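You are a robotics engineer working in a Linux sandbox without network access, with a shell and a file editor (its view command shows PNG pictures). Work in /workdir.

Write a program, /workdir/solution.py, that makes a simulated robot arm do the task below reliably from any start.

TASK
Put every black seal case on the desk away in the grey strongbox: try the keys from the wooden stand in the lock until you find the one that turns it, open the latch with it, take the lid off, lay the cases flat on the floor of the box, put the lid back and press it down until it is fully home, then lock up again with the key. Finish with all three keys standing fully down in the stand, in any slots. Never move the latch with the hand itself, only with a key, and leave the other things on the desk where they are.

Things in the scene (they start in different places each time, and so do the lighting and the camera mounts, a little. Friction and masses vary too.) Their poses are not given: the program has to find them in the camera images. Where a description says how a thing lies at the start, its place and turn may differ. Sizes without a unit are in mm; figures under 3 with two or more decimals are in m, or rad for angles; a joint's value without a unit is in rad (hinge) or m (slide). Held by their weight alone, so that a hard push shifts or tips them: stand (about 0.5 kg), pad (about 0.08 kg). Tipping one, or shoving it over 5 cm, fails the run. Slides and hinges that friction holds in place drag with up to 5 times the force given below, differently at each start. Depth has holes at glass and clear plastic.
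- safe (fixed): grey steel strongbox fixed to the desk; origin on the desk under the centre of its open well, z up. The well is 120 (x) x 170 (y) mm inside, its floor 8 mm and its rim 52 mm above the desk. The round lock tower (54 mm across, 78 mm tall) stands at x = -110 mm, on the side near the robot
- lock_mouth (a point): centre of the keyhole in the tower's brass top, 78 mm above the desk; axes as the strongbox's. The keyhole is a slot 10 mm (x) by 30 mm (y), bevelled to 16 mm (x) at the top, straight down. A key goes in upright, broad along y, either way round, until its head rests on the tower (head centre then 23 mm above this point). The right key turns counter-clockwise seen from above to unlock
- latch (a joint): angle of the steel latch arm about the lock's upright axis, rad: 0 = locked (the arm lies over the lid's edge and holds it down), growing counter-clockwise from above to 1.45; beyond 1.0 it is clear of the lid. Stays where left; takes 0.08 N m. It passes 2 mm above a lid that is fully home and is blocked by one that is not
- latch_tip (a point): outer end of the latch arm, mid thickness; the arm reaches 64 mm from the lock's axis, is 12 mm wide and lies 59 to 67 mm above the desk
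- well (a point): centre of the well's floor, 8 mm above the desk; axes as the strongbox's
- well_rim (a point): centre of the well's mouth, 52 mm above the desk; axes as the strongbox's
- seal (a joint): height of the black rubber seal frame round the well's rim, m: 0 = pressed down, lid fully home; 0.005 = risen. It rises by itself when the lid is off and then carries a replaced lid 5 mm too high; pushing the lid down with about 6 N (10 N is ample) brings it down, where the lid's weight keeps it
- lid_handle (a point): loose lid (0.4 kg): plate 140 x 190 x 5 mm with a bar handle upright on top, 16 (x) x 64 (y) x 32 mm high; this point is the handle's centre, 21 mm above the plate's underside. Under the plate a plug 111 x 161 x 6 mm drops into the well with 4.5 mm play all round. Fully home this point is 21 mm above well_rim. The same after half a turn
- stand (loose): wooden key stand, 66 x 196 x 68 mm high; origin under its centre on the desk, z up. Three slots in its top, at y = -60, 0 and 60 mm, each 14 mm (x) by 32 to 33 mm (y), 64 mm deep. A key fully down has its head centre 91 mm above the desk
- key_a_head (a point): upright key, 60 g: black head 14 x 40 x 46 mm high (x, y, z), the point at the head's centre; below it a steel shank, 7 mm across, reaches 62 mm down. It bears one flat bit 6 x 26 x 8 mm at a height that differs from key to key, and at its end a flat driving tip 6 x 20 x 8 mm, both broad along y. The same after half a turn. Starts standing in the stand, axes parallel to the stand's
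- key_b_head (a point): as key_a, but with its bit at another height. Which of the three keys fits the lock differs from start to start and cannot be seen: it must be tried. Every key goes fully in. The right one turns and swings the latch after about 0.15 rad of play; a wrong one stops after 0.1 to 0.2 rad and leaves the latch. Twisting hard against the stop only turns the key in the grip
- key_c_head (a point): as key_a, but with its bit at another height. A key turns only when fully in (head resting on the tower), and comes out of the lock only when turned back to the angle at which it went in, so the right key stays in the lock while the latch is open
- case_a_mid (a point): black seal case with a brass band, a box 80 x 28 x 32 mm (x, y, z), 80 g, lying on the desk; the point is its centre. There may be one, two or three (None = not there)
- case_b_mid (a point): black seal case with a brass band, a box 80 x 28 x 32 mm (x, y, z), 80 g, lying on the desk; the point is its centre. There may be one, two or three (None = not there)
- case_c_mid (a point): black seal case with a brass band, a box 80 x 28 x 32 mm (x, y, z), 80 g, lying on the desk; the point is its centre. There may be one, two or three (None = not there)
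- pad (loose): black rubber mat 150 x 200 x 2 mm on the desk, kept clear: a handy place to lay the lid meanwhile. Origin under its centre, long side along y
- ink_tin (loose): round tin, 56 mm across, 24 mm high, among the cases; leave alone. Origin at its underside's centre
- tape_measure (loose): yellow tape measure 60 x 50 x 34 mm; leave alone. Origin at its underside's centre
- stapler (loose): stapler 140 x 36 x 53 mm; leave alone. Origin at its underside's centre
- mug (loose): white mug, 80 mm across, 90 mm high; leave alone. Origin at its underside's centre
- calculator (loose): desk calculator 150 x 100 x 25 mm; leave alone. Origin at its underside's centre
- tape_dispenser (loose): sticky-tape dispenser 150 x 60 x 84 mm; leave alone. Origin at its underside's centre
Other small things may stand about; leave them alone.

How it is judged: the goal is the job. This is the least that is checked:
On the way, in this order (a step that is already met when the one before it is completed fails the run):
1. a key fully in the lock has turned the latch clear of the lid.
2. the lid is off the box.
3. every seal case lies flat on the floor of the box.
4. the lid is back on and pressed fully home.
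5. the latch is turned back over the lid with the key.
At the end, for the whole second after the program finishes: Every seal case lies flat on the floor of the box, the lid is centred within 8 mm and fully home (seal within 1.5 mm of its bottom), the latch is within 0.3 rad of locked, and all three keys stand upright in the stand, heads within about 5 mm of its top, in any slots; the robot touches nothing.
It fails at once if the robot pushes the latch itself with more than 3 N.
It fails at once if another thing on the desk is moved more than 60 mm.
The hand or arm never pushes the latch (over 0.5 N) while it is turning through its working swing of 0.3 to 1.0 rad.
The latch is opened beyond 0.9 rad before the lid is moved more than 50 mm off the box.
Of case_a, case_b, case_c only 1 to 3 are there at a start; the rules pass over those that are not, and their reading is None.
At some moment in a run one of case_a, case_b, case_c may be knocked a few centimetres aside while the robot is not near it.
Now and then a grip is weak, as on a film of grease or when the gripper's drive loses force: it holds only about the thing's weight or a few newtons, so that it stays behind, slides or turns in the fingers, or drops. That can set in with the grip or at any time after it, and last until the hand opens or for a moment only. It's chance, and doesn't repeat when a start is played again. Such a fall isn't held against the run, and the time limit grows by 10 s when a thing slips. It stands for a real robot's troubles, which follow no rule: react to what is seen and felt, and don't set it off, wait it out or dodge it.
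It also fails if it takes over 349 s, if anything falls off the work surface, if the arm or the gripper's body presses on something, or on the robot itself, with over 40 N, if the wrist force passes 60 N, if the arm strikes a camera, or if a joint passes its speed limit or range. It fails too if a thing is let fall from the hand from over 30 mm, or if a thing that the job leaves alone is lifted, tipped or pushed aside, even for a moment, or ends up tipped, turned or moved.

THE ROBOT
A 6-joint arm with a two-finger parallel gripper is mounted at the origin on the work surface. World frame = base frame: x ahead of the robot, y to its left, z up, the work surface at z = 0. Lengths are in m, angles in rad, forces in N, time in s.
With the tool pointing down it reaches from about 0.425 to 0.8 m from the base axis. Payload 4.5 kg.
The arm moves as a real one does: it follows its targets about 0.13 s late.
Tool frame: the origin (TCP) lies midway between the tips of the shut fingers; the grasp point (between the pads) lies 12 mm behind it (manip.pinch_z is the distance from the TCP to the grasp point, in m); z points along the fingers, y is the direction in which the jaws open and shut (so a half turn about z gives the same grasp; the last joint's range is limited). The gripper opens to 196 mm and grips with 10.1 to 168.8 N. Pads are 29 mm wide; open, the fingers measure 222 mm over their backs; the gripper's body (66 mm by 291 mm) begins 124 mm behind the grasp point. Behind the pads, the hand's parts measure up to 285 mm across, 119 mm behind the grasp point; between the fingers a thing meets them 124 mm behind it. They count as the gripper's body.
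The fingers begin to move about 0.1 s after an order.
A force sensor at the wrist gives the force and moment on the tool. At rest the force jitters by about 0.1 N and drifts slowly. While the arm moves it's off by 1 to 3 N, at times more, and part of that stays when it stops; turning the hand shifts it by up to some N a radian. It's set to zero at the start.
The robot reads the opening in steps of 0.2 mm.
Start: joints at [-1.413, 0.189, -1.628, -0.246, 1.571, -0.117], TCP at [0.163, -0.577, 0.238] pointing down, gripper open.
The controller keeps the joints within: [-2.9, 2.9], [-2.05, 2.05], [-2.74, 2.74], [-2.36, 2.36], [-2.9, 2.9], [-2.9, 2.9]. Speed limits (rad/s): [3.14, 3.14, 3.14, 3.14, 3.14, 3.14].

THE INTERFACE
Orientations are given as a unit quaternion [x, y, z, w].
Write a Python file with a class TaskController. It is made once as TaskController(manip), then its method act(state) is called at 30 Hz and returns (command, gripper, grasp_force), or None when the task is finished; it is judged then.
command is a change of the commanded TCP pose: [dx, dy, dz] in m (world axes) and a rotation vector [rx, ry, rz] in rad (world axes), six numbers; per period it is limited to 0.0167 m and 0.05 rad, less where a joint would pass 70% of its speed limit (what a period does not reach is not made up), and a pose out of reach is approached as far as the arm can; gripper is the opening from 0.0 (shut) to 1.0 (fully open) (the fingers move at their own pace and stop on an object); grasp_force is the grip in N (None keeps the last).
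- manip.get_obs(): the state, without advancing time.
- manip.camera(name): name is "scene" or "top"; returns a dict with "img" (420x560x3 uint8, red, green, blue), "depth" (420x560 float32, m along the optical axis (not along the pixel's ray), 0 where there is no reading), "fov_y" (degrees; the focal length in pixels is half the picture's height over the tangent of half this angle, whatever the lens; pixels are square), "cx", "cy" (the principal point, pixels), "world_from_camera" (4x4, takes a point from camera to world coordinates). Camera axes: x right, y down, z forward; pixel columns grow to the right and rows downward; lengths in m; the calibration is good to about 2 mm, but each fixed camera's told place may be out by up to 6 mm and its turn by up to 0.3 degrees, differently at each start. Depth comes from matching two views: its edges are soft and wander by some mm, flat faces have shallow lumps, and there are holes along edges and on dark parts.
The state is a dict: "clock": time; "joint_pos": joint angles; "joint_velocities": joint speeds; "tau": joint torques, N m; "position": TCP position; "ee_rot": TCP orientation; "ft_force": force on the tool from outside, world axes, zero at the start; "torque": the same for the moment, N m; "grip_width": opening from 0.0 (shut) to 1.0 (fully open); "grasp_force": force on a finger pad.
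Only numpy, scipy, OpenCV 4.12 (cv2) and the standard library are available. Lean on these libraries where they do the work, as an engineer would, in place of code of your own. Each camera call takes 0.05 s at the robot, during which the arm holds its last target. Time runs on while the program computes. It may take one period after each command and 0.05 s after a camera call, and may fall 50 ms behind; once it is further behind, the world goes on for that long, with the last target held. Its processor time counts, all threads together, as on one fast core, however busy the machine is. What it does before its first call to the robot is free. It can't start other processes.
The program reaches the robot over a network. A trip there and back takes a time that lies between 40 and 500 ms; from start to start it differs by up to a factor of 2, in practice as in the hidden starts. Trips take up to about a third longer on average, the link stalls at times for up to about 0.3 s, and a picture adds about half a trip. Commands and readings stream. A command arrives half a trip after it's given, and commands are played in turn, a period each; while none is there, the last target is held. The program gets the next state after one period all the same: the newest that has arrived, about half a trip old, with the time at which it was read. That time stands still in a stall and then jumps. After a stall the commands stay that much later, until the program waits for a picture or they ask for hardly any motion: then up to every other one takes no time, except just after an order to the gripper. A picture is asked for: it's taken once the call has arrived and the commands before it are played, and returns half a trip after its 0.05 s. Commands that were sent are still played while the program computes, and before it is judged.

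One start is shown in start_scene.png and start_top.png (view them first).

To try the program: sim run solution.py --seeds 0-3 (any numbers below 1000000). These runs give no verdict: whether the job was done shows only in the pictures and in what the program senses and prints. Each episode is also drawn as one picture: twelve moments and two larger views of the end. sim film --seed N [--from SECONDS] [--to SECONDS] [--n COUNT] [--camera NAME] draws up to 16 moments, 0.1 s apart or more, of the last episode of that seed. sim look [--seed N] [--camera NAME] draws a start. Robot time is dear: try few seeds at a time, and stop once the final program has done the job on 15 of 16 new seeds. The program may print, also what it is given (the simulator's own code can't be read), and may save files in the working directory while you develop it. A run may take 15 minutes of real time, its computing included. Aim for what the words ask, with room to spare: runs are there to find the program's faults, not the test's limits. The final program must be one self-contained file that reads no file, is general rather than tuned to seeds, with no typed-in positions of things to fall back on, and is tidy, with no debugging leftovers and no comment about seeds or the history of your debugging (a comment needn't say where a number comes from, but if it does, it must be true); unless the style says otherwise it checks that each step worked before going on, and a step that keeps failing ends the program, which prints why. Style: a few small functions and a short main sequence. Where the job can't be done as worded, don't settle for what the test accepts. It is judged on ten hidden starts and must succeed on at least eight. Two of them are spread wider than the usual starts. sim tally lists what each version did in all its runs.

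View /workdir/start_scene.png

View /workdir/start_top.png

```bash
cd /workdir; ls -la; sim --help; sim run --help; sim look --help; sim film --help; nproc; python3 -V
```

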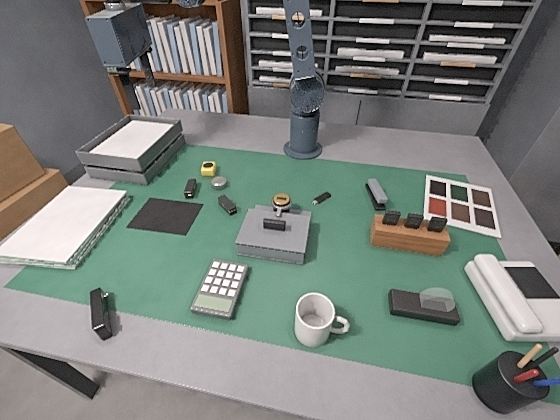

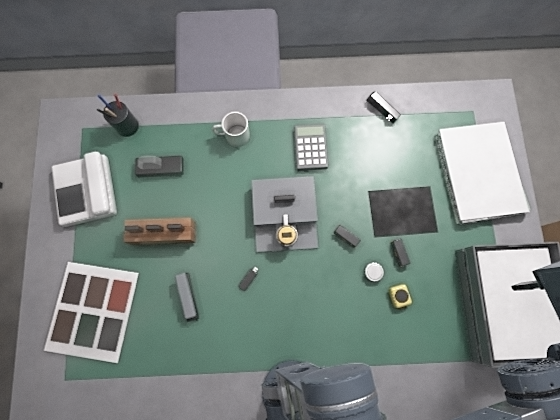

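```text
total 676
drwxr-xr-x  3 agent agent   4096 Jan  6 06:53 .
drwxr-xr-x 23 root  root    4096 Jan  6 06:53 ..
drwxr-xr-x  2 agent agent   4096 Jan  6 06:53 pics
-rw-r--r--  1 agent agent 365989 Jan  1  1970 start_scene.png
-rw-r--r--  1 agent agent 311172 Jan  1  1970 start_top.png
usage: sim [-h] {run,look,film,tally} ...

positional arguments:
  {run,look,film,tally}

options:
  -h, --help            show this help message and exit
usage: sim run [-h] [--seeds SEEDS] [--film] program

positional arguments:
  program

options:
  -h, --help     show this help message and exit
  --seeds SEEDS
  --film
usage: sim look [-h] [--seed SEED] [--camera CAMERA]

options:
  -h, --help       show this help message and exit
  --seed SEED
  --camera CAMERA
usage: sim film [-h] [--seed SEED] [--from START] [--to STOP] [--n N]
                [--camera CAMERA]

options:
  -h, --help       show this help message and exit
  --seed SEED
  --from START
  --to STOP
  --n N
  --camera CAMERA
4
Python 3.13.15
```

```bash
cd /workdir; mkdir -p data; cat > cap.py <<'E'
import numpy as np, pickle, time, os
class TaskController:
    def __init__(s, manip):
        s.m=manip; s.n=0
        print([a for a in dir(manip) if not a.startswith('_')], manip.pinch_z)
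    def act(s, st):
        if s.n==0:
            print(st)
            out={}
            for c in ('top','scene'):
                out[c]=[s.m.camera(c) for _ in range(4)]
                print(c, s.m.get_obs()['clock'], {k:v for k,v in out[c][0].items() if k not in('img','depth')})
            k=len(os.listdir('/workdir/data'))
            pickle.dump(out,open('/workdir/data/cap%d.pkl'%k,'wb'))
        s.n+=1
        if s.n<8: print(st['clock'])
        if s.n>8: return None
        return np.zeros(6),1.0,None
E
time sim run cap.py --seeds 0-1; ls data pics; sim tally
```

```text
seed 0: ran (2.92 s)
  peaks (forces smoothed over 0.04 s; joint_speed as a share of its limit): {'wrist_N': 0.03, 'joint_speed': 0.0}
  printed:
    ['MotionError', 'camera', 'get_obs', 'pinch_z'] 0.0115
    {'clock': 0.0, 'joint_pos': array([-1.41302969,  0.18886643, -1.62796062, -0.24560439,  1.57080261,
           -0.11707786]), 'joint_velocities': array([ 0.00128507, -0.00130556, -0.00107103, -0.00093879, -0.00176369,
            0.00017   ]), 'tau': array([ 1.71577568e-03, -4.28454222e+01,  3.13441538e+01, -8.21569025e+00,
           -1.99151649e-02,  1.58725552e-03]), 'position': array([ 0.16279626, -0.57737079,  0.23838114]), 'ee_rot': array([ 7.97307097e-01, -6.03573813e-01, -1.51588151e-04, -1.49899828e-04]), 'ft_force': array([0., 0., 0.]), 'torque': array([-4.92791875e-05, -6.93373912e-04,  4.19429090e-04]), 'grasp_force': 0.0, 'grip_width': 1.0002137404580151}
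    top 0.625 {'fov_y': 56.608429889868646, 'cx': 276.146961530971, 'cy': 210.28017099493323, 'world_from_camera': array([[-0.02548071, -0.9776363 ,  0.20875345,  0.26828458],
           [-0.99967278,  0.02538897, -0.00311947,  0.00919668],
           [-0.00225033, -0.20876463, -0.97796333,  1.19840017],
           [ 0.        ,  0.        ,  0.        ,  1.        ]])}
    scene 1.275 {'fov_y': 74.0, 'cx': 281.7057752065794, 'cy': 211.11808814061666, 'world_from_camera': array([[-0.15789345,  0.69917033, -0.69730231,  1.0720961 ],
           [ 0.98743307,  0.11662331, -0.10665339,  0.10919614],
           [ 0.00675282, -0.70537922, -0.70879796,  0.66244807],
           [ 0.        ,  0.        ,  0.        ,  1.        ]])}
    0.0
    1.3
    1.3417
    1.375
    1.4083
    1.4417
    1.475
seed 1: ran (2.78 s)
  peaks (forces smoothed over 0.04 s; joint_speed as a share of its limit): {'wrist_N': 0.03, 'joint_speed': 0.0}
  printed:
    ['MotionError', 'camera', 'get_obs', 'pinch_z'] 0.0115
    {'clock': 0.0, 'joint_pos': array([-1.41299354,  0.18889956, -1.62801103, -0.24564037,  1.57081283,
           -0.11698224]), 'joint_velocities': array([-0.00025484, -0.00022003, -0.00074259, -0.00010468,  0.0025214 ,
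            0.00211302]), 'tau': array([ 2.56157114e-03, -4.28505367e+01,  3.13460842e+01, -8.21511103e+00,
           -1.56051795e-02,  3.65922308e-03]), 'position': array([ 0.16281888, -0.57735525,  0.23834298]), 'ee_rot': array([ 7.97289145e-01, -6.03597518e-01, -1.65216767e-04, -1.70041561e-04]), 'ft_force': array([0., 0., 0.]), 'torque': array([0.0080366 , 0.00535742, 0.00302828]), 'grasp_force': 0.0, 'grip_width': 1.0002137404580151}
    top 0.5583 {'fov_y': 56.608429889868646, 'cx': 276.146961530971, 'cy': 210.28017099493323, 'world_from_camera': array([[-4.00094663e-02, -9.75454828e-01,  2.16534340e-01,
             2.50778554e-01],
           [-9.99152976e-01,  4.11436170e-02,  7.30427127e-04,
             1.97692256e-02],
           [-9.62150462e-03, -2.16321706e-01, -9.76274729e-01,
             1.21945957e+00],
           [ 0.00000000e+00,  0.00000000e+00,  0.00000000e+00,
             1.00000000e+00]])}
    scene 1.15 {'fov_y': 74.0, 'cx': 281.7057752065794, 'cy': 211.11808814061666, 'world_from_camera': array([[-0.10574518,  0.6855098 , -0.72034316,  1.07488952],
           [ 0.99436478,  0.07837817, -0.07138303,  0.08778237],
           [ 0.00752541, -0.72383228, -0.68993492,  0.6240735 ],
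           [ 0.        ,  0.        ,  0.        ,  1.        ]])}
    0.0
    1.1833
    1.2167
    1.25
    1.2833
    1.3167
    1.35
seed 0 drawn, picture: /workdir/pics/film_2_0.png
seed 1 drawn, picture: /workdir/pics/film_2_1.png
2 run
data:
cap0.pkl
cap1.pkl

pics:
film_2_0.png
film_2_1.png
version 1, cap.py: 2 runs, on seeds 0-1; peak wrist force 0 N, highest fall 0 mm, largest shift of a thing to be left alone 0 mm
The program as it stands hasn't run.

real	0m6.978s
user	0m0.039s
sys	0m0.004s
```

```bash
cd /workdir; for s in 2 3 4 5 6 7; do sim look --seed $s --camera top; done; python3 -c "import matplotlib, scipy, cv2; print(matplotlib.__version__)"; cat > viz.py <<'E'
import pickle,numpy as np,cv2,sys
def cloud(c,depth=None):
    d=c['depth'] if depth is None else depth
    H,W=d.shape; f=H/2/np.tan(np.radians(c['fov_y'])/2)
    v,u=np.mgrid[:H,:W]
    P=np.stack([(u-c['cx'])/f*d,(v-c['cy'])/f*d,d],-1)
    T=c['world_from_camera']
    return P@T[:3,:3].T+T[:3,3]
if __name__=='__main__':
    D=pickle.load(open(sys.argv[1],'rb'))
    rows=[]
    for n,(x0,y0,x1,y1) in (('top',(100,130,460,330)),('scene',(110,130,470,330))):
        c=D[n][0]; P=cloud(c); z=P[...,2]
        zi=cv2.applyColorMap(np.clip((z+.01)/.13*255,0,255).astype(np.uint8),cv2.COLORMAP_TURBO); zi[c['depth']==0]=0
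        im=np.mean([k['img'] for k in D[n]],0).astype(np.uint8)[...,::-1]
        o=np.vstack([cv2.resize(a[y0:y1,x0:x1],None,fx=4,fy=4,interpolation=i) for a,i in ((im,cv2.INTER_CUBIC),(zi,cv2.INTER_NEAREST))])
        cv2.imwrite(f'v_{n}.png',o)
        dd=np.array([k['depth'] for k in D[n]]); ok=(dd>0).all(0)
        print(n,'temporal std',np.median(dd.std(0)[ok]), 'img',np.array([k['img'] for k in D[n]]).std(0).mean())
E
python3 viz.py data/cap0.pkl
```

View /workdir/v_top.png

View /workdir/v_scene.png

View /workdir/pics/film_2_0.png

```text
picture: /workdir/pics/look_1.png
picture: /workdir/pics/look_2.png
picture: /workdir/pics/look_3.png
picture: /workdir/pics/look_4.png
picture: /workdir/pics/look_5.png
picture: /workdir/pics/look_6.png
top temporal std 0.0024279822 img 1.3712632788475625
scene temporal std 0.0015775808 img 1.8928867038633674
Traceback (most recent call last):
  File "<string>", line 1, in <module>
    import matplotlib, scipy, cv2; print(matplotlib.__version__)
    ^^^^^^^^^^^^^^^^^^^^^^^^^^^^^
ModuleNotFoundError: No module named 'matplotlib'
```

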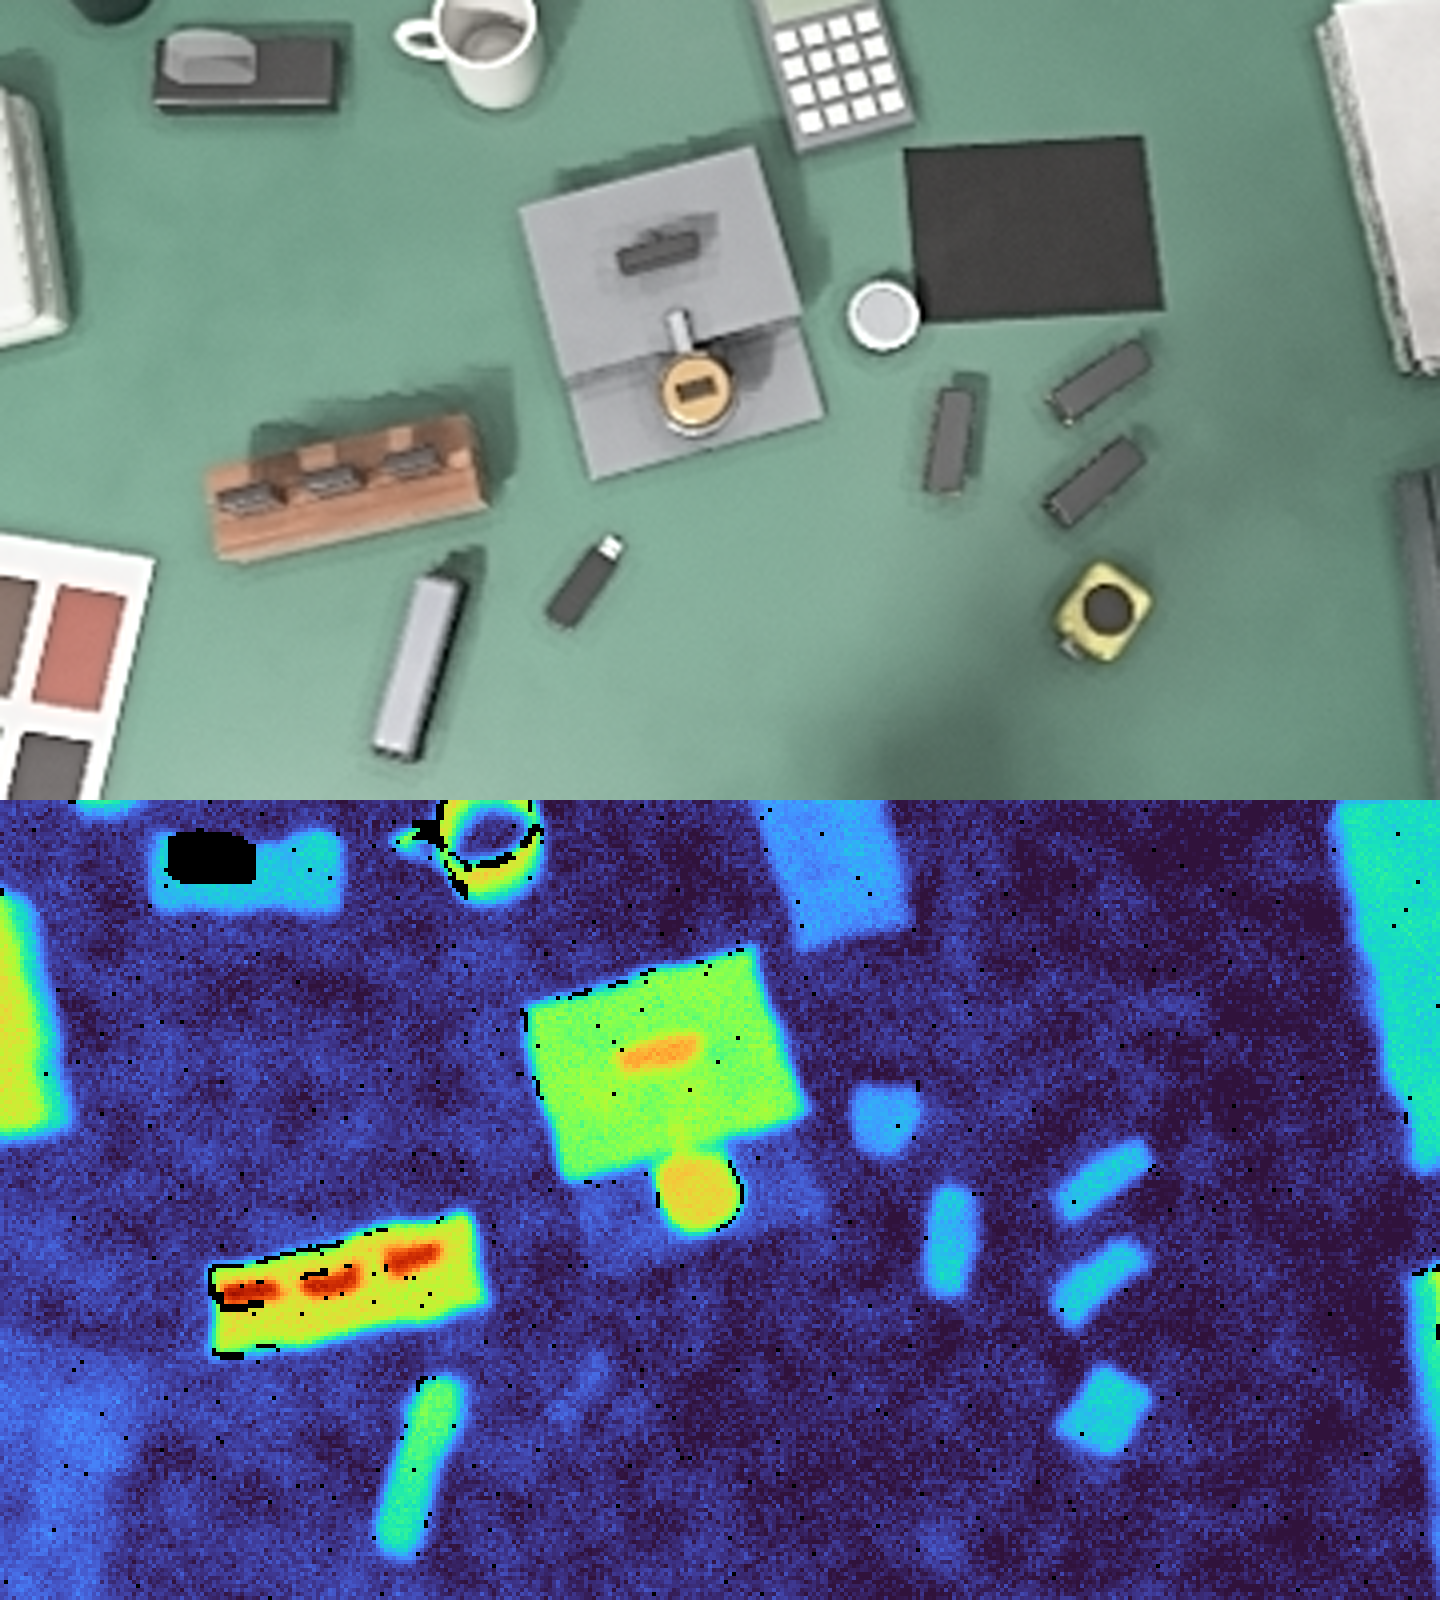

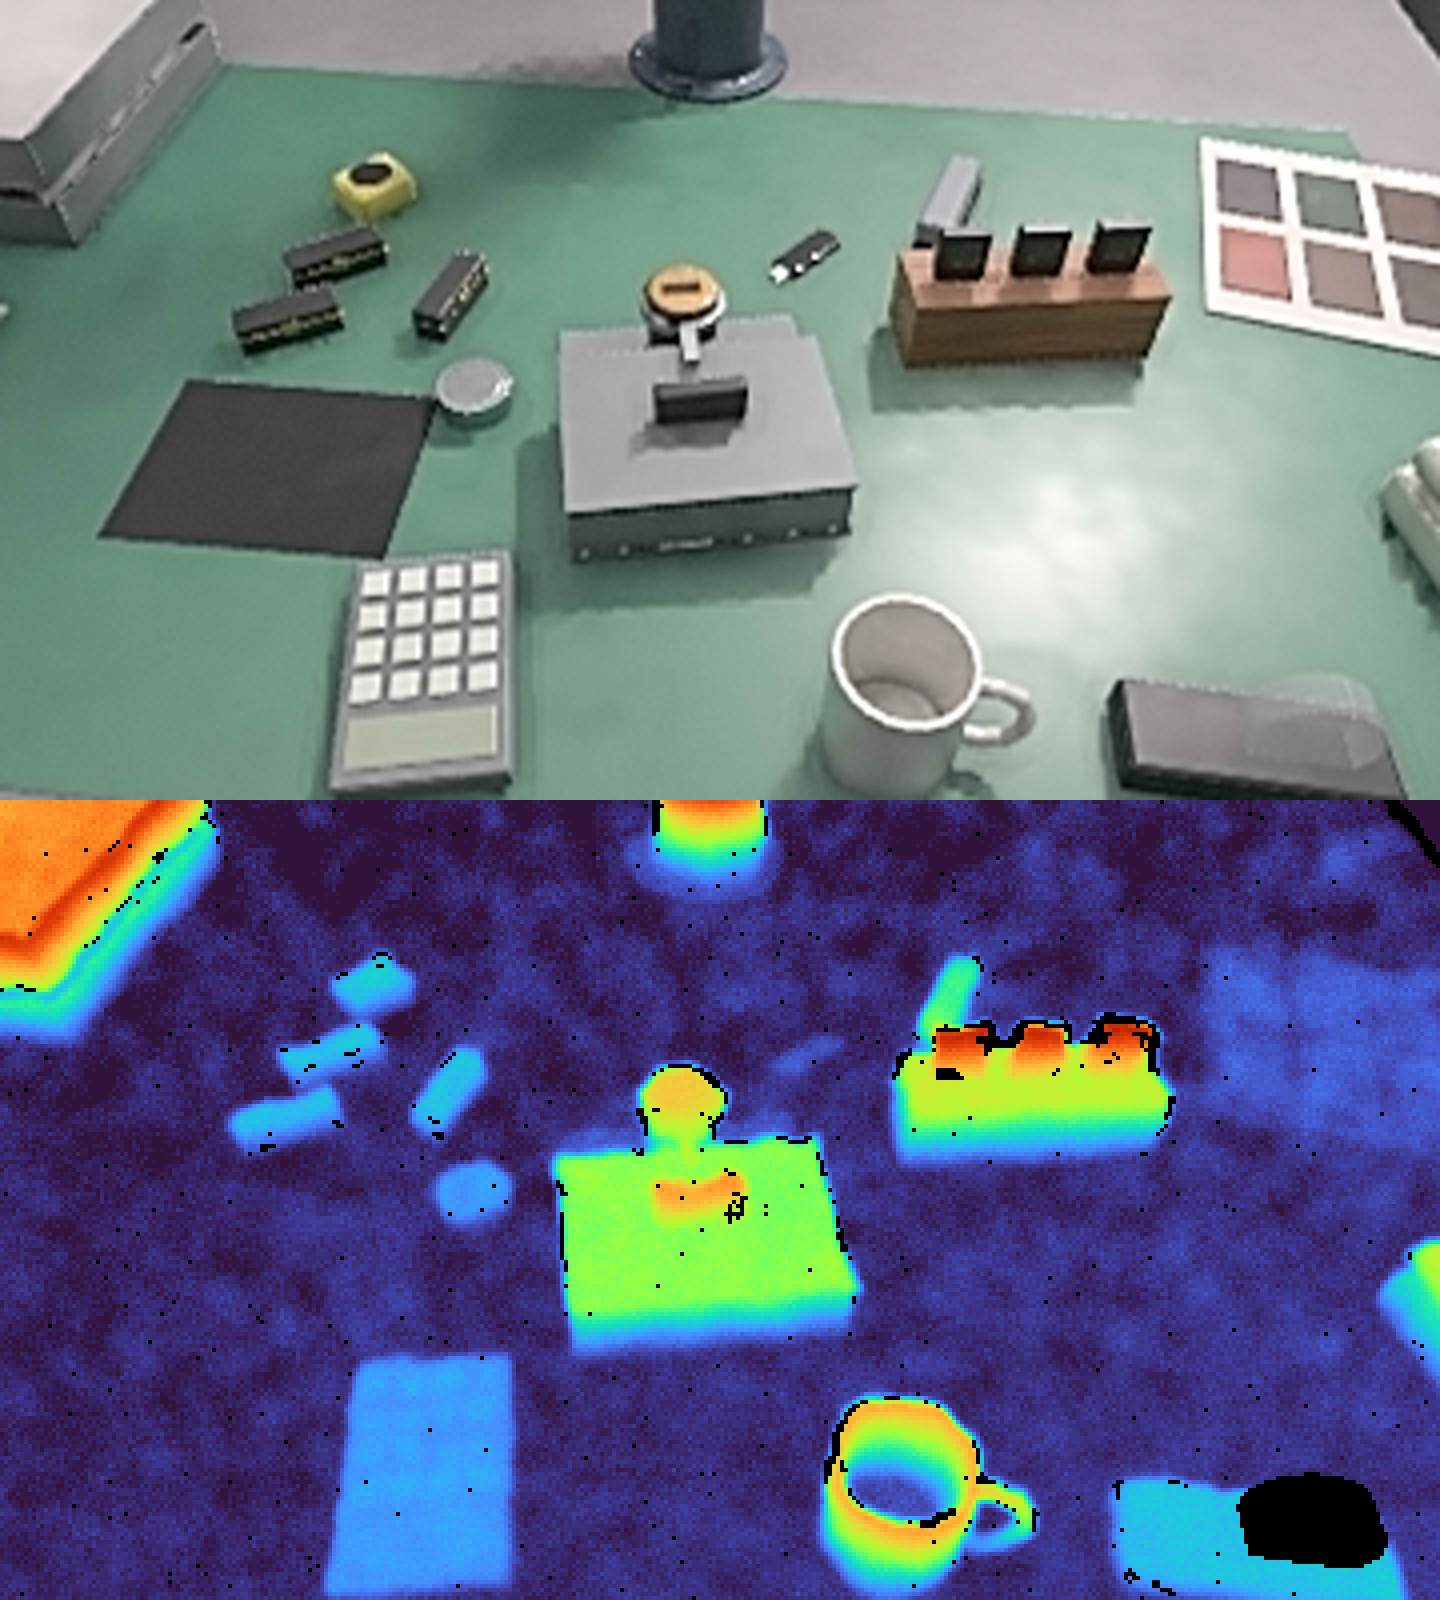

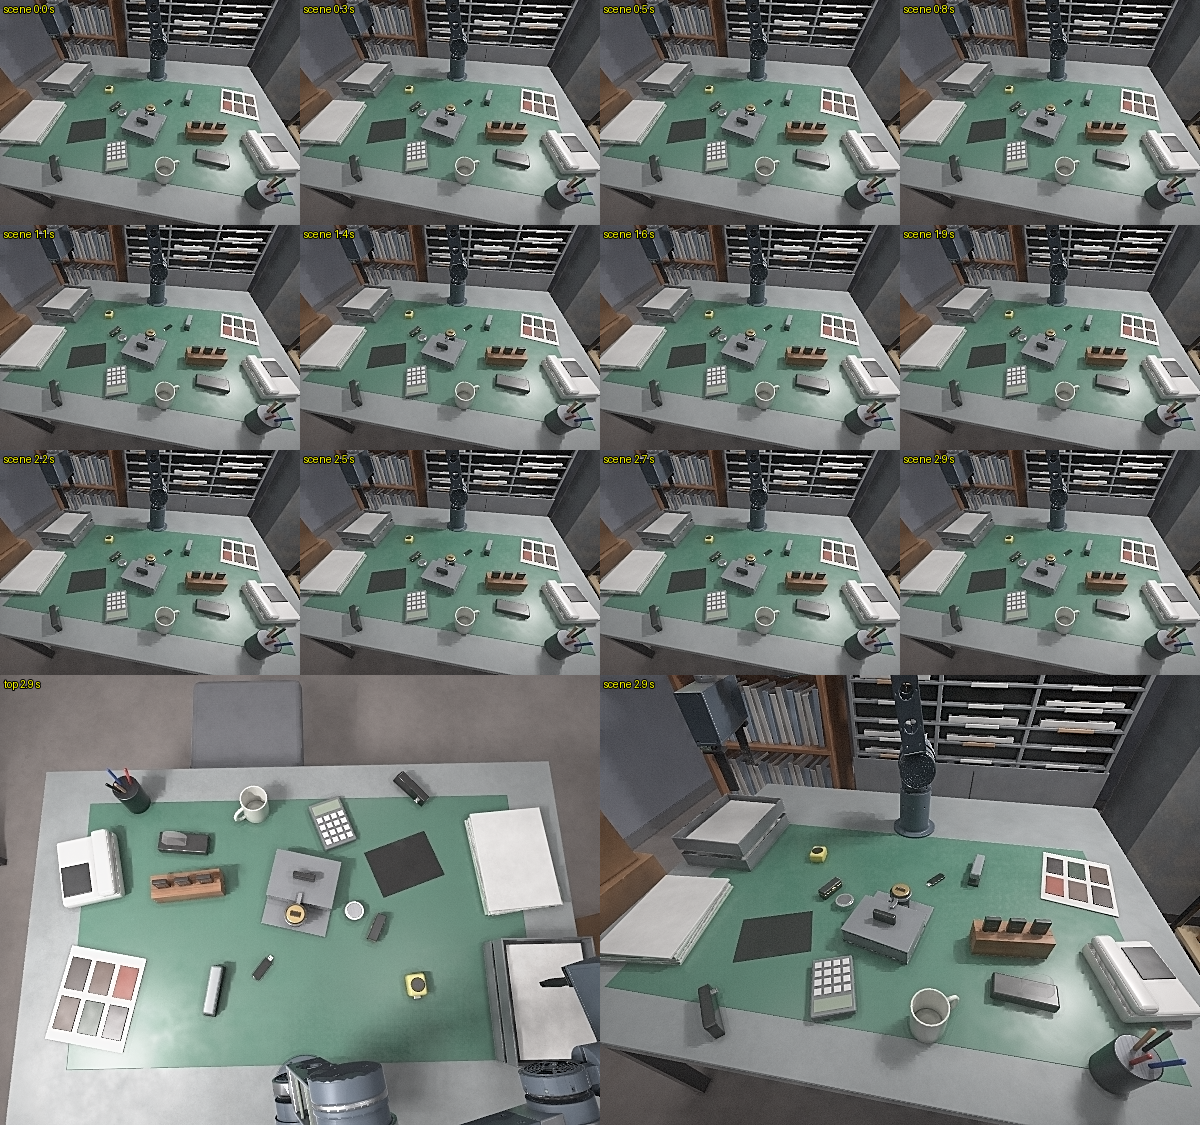

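```bash
cd /workdir; python3 -c "
import cv2,numpy as np
I=[cv2.imread(f'pics/look_{i}.png') for i in range(1,7)];print(I[0].shape)
cv2.imwrite('v.png',np.vstack([np.hstack(I[:3]),np.hstack(I[3:])]))"
```

View /workdir/v.png

```text
(420, 560, 3)
```

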